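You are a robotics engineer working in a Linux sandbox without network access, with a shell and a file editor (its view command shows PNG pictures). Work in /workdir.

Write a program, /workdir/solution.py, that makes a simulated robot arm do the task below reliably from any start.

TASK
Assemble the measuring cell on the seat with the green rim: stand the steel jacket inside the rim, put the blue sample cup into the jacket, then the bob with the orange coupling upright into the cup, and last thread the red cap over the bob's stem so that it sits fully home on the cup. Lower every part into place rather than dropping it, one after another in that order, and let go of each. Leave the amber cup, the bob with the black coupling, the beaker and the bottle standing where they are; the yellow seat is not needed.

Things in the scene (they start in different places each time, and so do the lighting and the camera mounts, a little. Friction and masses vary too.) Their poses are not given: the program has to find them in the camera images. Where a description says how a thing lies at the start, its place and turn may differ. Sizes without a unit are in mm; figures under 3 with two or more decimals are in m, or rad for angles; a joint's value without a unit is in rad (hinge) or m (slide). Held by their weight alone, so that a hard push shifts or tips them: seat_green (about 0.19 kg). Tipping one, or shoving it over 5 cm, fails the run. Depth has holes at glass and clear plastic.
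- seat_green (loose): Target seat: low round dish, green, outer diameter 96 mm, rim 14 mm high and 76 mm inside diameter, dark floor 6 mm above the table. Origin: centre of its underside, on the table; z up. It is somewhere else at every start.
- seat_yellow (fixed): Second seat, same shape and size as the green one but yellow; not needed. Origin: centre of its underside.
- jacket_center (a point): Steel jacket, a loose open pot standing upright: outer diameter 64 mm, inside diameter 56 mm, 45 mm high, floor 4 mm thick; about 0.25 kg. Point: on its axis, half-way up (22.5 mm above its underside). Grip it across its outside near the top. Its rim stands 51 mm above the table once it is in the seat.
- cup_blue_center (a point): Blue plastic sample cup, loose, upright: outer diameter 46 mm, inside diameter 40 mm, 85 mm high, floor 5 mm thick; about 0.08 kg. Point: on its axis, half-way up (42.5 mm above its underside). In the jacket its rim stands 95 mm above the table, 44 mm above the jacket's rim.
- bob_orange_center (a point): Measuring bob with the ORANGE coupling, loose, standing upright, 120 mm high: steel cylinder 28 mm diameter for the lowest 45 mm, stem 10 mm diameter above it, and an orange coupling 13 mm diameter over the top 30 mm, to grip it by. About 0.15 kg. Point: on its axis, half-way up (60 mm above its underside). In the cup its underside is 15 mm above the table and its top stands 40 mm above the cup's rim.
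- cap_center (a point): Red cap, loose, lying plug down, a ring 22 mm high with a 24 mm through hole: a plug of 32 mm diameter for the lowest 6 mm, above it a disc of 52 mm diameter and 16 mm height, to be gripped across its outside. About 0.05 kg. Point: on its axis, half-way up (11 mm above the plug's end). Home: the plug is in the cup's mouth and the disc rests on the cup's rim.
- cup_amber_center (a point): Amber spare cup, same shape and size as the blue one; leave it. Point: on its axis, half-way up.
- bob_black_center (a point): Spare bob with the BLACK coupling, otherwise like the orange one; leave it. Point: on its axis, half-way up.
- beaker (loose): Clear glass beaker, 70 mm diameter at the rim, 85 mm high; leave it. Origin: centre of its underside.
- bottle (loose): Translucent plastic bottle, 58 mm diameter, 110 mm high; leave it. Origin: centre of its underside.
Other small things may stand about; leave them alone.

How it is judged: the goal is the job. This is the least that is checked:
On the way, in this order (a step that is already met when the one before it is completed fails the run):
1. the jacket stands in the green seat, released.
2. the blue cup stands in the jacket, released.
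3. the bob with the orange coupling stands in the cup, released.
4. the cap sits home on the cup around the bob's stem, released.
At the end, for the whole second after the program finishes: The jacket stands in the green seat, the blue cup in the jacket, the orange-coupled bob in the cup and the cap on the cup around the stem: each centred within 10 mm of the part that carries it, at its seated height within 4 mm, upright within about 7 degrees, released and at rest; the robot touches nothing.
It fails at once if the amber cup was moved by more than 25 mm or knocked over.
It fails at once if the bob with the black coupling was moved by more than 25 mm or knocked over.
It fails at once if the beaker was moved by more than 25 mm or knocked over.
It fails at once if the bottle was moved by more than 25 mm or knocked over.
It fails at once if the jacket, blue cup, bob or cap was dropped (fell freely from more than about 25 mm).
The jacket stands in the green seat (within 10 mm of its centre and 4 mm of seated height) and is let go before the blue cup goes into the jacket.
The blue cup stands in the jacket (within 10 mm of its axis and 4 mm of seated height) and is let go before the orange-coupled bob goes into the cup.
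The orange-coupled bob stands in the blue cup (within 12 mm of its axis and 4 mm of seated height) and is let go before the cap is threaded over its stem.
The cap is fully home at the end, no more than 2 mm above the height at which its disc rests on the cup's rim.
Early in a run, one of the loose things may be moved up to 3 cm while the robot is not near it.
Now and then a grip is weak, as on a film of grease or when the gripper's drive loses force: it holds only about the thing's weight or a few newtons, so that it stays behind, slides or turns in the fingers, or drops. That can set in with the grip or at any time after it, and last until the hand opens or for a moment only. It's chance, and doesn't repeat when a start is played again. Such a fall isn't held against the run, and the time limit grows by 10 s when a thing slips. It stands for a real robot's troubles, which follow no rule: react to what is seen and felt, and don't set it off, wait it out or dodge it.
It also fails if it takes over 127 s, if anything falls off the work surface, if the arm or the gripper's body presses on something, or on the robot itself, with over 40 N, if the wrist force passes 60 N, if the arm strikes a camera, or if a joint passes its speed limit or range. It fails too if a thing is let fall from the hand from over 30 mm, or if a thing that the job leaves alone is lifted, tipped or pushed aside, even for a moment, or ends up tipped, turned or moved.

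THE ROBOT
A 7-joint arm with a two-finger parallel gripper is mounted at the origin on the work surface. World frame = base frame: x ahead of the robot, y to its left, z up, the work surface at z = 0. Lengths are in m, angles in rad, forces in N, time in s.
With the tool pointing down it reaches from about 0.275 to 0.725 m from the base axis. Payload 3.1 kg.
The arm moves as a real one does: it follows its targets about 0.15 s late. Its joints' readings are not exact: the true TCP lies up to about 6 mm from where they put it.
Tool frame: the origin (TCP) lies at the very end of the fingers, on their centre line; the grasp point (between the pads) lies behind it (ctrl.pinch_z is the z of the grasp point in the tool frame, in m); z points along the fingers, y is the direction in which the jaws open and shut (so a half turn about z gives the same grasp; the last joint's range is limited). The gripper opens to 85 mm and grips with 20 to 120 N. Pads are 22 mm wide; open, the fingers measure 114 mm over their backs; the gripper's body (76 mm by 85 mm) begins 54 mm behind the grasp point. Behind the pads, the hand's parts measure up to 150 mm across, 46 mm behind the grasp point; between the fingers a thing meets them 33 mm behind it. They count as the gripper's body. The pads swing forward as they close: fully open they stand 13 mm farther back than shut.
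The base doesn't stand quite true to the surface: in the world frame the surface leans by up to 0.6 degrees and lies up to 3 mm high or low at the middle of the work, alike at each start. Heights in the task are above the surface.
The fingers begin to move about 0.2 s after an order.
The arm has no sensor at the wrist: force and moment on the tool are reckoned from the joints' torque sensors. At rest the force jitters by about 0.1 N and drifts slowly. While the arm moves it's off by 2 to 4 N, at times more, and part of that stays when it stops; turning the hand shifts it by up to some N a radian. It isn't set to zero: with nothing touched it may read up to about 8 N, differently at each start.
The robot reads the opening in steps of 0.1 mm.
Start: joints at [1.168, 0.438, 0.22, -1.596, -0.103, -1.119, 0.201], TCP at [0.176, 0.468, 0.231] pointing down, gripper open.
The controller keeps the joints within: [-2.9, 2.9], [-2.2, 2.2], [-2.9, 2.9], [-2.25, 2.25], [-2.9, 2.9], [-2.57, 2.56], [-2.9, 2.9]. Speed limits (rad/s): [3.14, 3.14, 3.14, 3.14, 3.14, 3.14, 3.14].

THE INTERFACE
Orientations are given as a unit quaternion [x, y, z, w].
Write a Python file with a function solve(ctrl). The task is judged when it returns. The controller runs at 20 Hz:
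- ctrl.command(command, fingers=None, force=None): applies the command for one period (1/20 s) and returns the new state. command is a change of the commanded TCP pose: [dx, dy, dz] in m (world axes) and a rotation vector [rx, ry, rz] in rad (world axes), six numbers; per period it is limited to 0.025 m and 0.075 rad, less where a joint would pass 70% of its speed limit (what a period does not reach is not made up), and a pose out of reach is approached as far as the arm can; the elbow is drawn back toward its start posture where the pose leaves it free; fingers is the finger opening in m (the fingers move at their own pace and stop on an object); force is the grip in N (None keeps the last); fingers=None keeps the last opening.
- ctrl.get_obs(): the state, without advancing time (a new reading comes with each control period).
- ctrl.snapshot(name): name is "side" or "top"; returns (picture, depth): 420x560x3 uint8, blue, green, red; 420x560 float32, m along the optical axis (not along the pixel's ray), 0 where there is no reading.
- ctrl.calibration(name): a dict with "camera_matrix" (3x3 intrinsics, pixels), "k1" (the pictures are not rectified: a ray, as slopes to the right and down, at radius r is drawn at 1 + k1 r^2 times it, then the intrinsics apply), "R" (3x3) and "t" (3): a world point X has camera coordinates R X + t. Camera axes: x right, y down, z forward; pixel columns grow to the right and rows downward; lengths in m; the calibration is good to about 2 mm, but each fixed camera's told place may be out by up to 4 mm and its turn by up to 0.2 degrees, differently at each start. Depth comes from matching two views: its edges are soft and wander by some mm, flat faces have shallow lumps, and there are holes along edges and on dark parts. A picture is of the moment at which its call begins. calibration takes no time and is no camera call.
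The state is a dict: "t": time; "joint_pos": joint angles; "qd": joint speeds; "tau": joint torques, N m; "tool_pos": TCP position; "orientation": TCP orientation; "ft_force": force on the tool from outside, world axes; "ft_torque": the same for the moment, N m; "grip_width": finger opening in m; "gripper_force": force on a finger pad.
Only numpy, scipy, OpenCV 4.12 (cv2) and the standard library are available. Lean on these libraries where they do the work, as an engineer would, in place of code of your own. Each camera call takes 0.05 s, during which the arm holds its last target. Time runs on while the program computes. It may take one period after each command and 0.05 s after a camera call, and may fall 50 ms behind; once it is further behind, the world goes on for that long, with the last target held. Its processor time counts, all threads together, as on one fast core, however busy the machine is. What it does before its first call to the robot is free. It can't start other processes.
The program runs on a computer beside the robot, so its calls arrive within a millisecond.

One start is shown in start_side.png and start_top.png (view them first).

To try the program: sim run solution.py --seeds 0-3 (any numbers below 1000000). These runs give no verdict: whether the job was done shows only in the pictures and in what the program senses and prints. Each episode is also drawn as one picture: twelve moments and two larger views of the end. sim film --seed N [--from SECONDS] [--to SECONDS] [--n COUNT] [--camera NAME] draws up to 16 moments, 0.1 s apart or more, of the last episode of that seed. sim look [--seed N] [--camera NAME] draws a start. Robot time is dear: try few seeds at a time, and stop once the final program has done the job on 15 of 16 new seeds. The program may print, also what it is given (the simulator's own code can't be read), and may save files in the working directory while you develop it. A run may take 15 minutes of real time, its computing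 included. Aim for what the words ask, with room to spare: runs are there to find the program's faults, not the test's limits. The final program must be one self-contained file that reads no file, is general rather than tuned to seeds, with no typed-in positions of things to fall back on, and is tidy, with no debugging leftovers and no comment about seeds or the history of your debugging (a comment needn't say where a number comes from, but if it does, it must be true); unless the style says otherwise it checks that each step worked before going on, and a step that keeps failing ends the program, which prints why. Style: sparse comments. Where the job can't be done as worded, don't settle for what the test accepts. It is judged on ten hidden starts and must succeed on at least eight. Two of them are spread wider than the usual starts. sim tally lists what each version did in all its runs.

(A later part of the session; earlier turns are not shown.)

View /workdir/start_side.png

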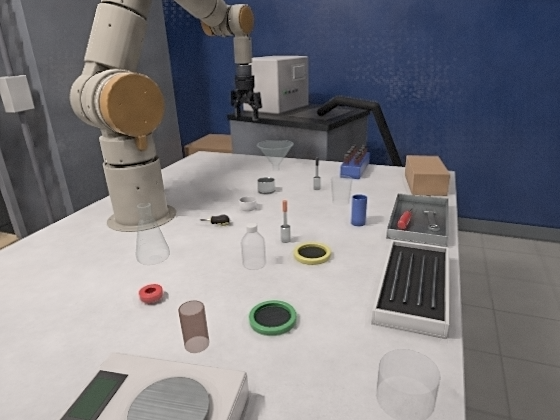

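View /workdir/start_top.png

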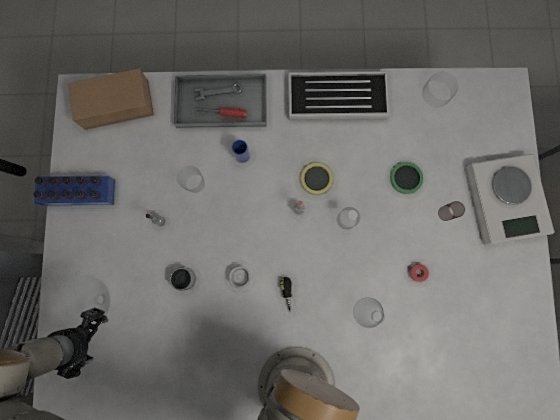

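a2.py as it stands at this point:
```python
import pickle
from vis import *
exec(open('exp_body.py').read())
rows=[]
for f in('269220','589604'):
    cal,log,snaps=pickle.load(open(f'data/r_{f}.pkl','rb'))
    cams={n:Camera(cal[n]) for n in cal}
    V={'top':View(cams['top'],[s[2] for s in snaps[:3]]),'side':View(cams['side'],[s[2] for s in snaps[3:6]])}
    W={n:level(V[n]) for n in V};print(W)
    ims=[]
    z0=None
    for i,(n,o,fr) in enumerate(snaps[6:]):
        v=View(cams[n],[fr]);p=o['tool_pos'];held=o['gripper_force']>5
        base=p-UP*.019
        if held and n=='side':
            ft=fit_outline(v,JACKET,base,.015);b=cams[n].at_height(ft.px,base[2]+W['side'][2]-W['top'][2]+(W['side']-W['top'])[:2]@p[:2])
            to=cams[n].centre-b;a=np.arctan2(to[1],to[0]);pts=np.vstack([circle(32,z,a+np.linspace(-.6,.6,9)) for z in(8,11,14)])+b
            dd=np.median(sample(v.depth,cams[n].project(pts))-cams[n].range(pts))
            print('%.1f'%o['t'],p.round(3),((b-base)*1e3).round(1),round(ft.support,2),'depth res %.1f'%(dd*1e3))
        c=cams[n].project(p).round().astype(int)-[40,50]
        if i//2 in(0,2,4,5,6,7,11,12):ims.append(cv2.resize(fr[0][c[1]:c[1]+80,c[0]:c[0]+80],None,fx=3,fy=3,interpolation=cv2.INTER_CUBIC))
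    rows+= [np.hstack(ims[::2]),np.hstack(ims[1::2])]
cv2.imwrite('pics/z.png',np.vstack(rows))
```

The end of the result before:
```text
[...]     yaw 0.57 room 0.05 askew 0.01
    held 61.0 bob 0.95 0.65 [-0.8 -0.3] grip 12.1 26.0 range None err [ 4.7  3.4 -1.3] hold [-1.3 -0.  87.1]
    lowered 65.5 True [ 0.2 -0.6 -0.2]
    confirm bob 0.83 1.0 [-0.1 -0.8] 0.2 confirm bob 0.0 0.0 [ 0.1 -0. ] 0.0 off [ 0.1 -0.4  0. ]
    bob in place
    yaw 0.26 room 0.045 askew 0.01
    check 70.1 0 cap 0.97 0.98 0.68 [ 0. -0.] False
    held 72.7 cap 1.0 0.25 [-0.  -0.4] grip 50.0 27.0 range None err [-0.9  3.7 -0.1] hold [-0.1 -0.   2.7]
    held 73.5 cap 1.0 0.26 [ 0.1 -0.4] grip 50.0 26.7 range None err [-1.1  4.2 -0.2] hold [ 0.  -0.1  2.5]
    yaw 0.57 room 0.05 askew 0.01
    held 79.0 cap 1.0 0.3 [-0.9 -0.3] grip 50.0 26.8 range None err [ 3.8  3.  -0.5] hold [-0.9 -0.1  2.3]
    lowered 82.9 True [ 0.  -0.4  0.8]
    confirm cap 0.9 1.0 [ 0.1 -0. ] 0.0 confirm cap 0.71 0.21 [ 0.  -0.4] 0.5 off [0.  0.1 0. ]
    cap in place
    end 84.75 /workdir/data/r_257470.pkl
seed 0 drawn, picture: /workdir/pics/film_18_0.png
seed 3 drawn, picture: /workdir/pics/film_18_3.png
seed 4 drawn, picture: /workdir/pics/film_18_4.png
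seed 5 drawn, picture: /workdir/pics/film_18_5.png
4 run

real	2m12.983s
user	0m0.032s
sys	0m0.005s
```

```bash
cd /workdir; cat > a3.py <<'E'
import pickle,sys,numpy as np
cal,log,snaps=pickle.load(open(f'data/r_{sys.argv[1]}.pkl','rb'))
for l in log:
    o=l[3]
    if float(sys.argv[2])<o['t']<float(sys.argv[3]):print('%.2f'%o['t'],(o['tool_pos']*1e3).round(1),o['ft_force'].round(1),round(o['grip_width'],4),round(o['gripper_force'],1))
E
python3 a3.py 257470 11.3 13.2; python3 - <<'E'
import cv2,numpy as np
cv2.imwrite('/workdir/pics/z.png',np.vstack([cv2.imread(f'/workdir/pics/film_18_{k}.png')[675:] for k in(0,3,4,5)]))
E
```

View /workdir/pics/z.png

```text
11.35 [327.7 327.2  23.5] [ 2.  -1.8 -1.3] 0.0849 0.0
11.40 [327.8 327.2  22.7] [ 1.7 -1.5 -1.3] 0.0849 0.0
11.45 [327.8 327.2  22.3] [ 1.8 -1.5 -0.9] 0.0849 0.0
11.50 [327.8 327.3  22.2] [ 1.6 -1.6 -0.9] 0.0849 0.0
11.55 [327.9 327.3  22.2] [ 1.8 -1.5 -0.8] 0.0849 0.0
11.60 [327.9 327.3  22.3] [ 1.7 -1.4 -0.8] 0.0849 0.0
11.65 [327.9 327.2  22.3] [ 1.8 -1.4 -0.7] 0.0849 0.0
11.70 [327.8 327.2  22.3] [ 1.6 -1.5 -0.8] 0.0849 0.0
11.75 [328.1 327.5  22.4] [ 1.2 -1.6 -0.8] 0.0795 0.0
11.80 [328.2 327.6  22.5] [ 0.9 -1.7 -0.9] 0.0727 0.0
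11.85 [328.2 327.6  22.5] [ 0.9 -1.6 -0.8] 0.0658 0.0
11.90 [328.8 328.   22.9] [ 2.5  0.3 -1.6] 0.0627 28.1
11.95 [328.7 327.9  22.8] [-0.5 -2.2  8.7] 0.0627 29.1
12.10 [328.4 327.7  22.5] [ 1.3 -1.5  1.2] 0.0619 27.6
12.15 [328.3 327.7  22.5] [ 1.2 -1.5 -1.3] 0.0622 12.0
12.20 [328.2 327.8  22.5] [ 1.2 -1.5 -1.4] 0.0622 8.6
12.25 [328.  327.7  22.5] [ 1.9 -0.8 -1.7] 0.0622 8.1
12.30 [326.9 326.4  23.3] [-0.1 -1.9 -2.8] 0.0622 7.8
12.35 [326.6 325.6  26.2] [-1.  -1.8 -2.5] 0.0622 7.0
12.40 [327.1 325.8  30. ] [ 0.2 -2.  -2. ] 0.0622 6.1
12.45 [327.7 326.2  34.2] [ 0.7 -2.  -2.4] 0.0622 5.2
12.50 [328.1 326.6  38.2] [ 0.5 -1.6 -1.9] 0.0622 5.4
12.55 [328.1 327.1  41.9] [-0.  -2.1 -1.6] 0.0621 7.5
12.60 [327.6 327.7  45.2] [-0.1 -2.6 -0.2] 0.0616 7.8
12.65 [327.3 328.3  48.5] [-0.3 -2.5  0.6] 0.0559 0.0
12.70 [327.4 328.6  51.2] [-0.4 -2.6  0.3] 0.0484 0.0
12.75 [327.6 328.5  53.1] [-0.6 -2.1  0.1] 0.0407 0.0
12.80 [327.6 327.9  54.7] [-0.8 -2.1  0.7] 0.0327 0.0
12.85 [327.4 327.2  56.6] [-0.8 -2.  -0.2] 0.0248 0.0
12.90 [327.3 326.7  59.5] [-0.1 -1.9 -0.9] 0.0167 0.0
12.95 [327.3 326.4  63.9] [ 0.2 -2.2 -0.7] 0.0088 0.0
13.00 [327.5 326.3  69.8] [ 0.1 -2.2 -1.2] 0.0011 0.0
13.05 [327.7 326.4  77.1] [-0.1 -1.8 -1.4] 0.0 0.0
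13.10 [328.  326.4  85.5] [-0.2 -2.  -1.7] 0.0 0.0
13.15 [328.2 326.5  94.6] [-0.4 -3.1 -1.7] 0.0 0.0
```

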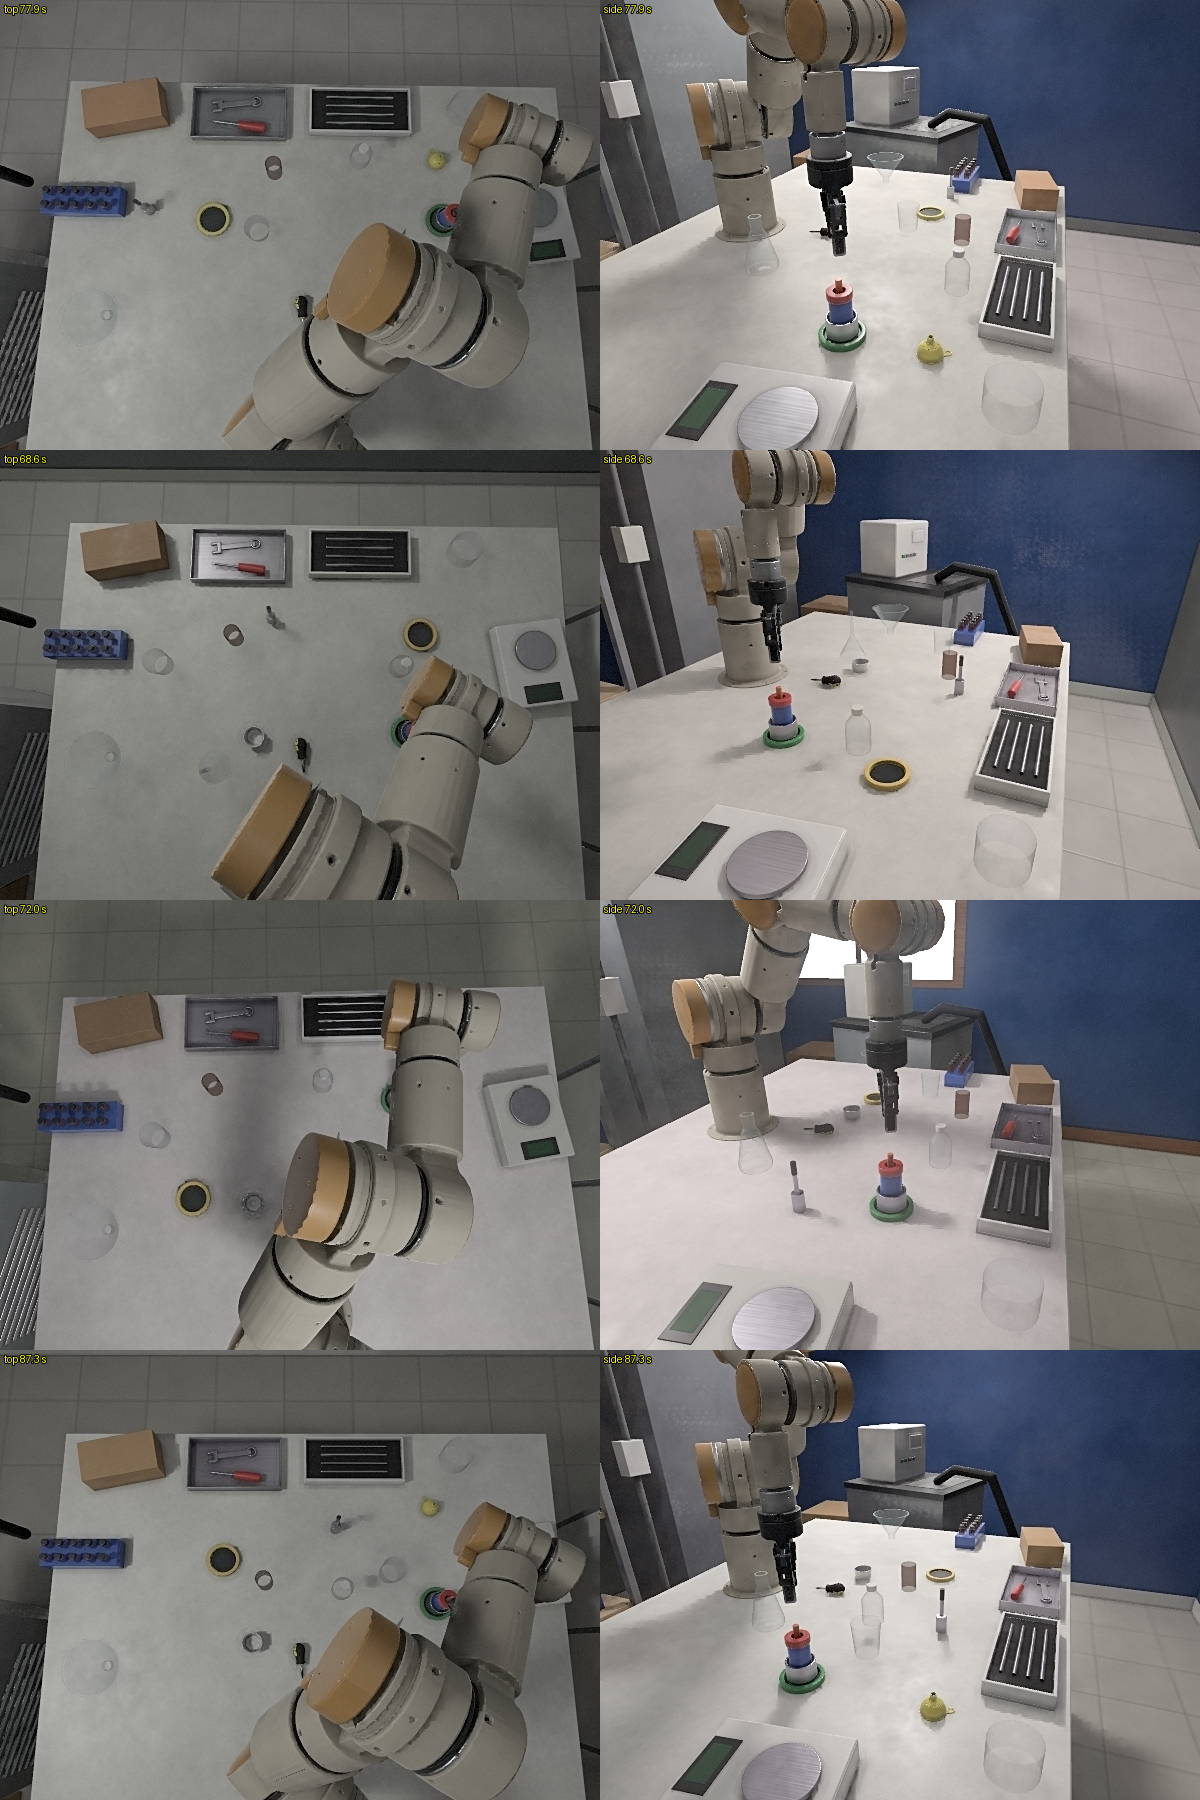

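```bash
cd /workdir; cat > a4.py <<'E'
import pickle,sys,numpy as np,cv2
rows=[]
for f in sys.argv[1:]:
    cal,log,snaps=pickle.load(open(f'data/r_{f}.pkl','rb'))
    S=[(o['t'],cv2.imdecode(fr[0],1)) for n,o,fr in snaps if n=='side']
    ims=[]
    for T in(3,6,10,1000):
        t,im=next((s for s in S if s[0]>T),S[-1])
        d=np.clip(128+2*(im.astype(int)-S[0][1]),0,255).astype('u1')[140:390,60:470].copy();cv2.putText(d,'%s %.1f'%(f,t),(5,240),0,.6,(0,255,255));ims.append(d)
    rows.append(np.hstack(ims))
cv2.imwrite('pics/z.png',np.vstack(rows))
E
python3 a4.py 269220 218965 359300 257470
```

View /workdir/pics/z.png

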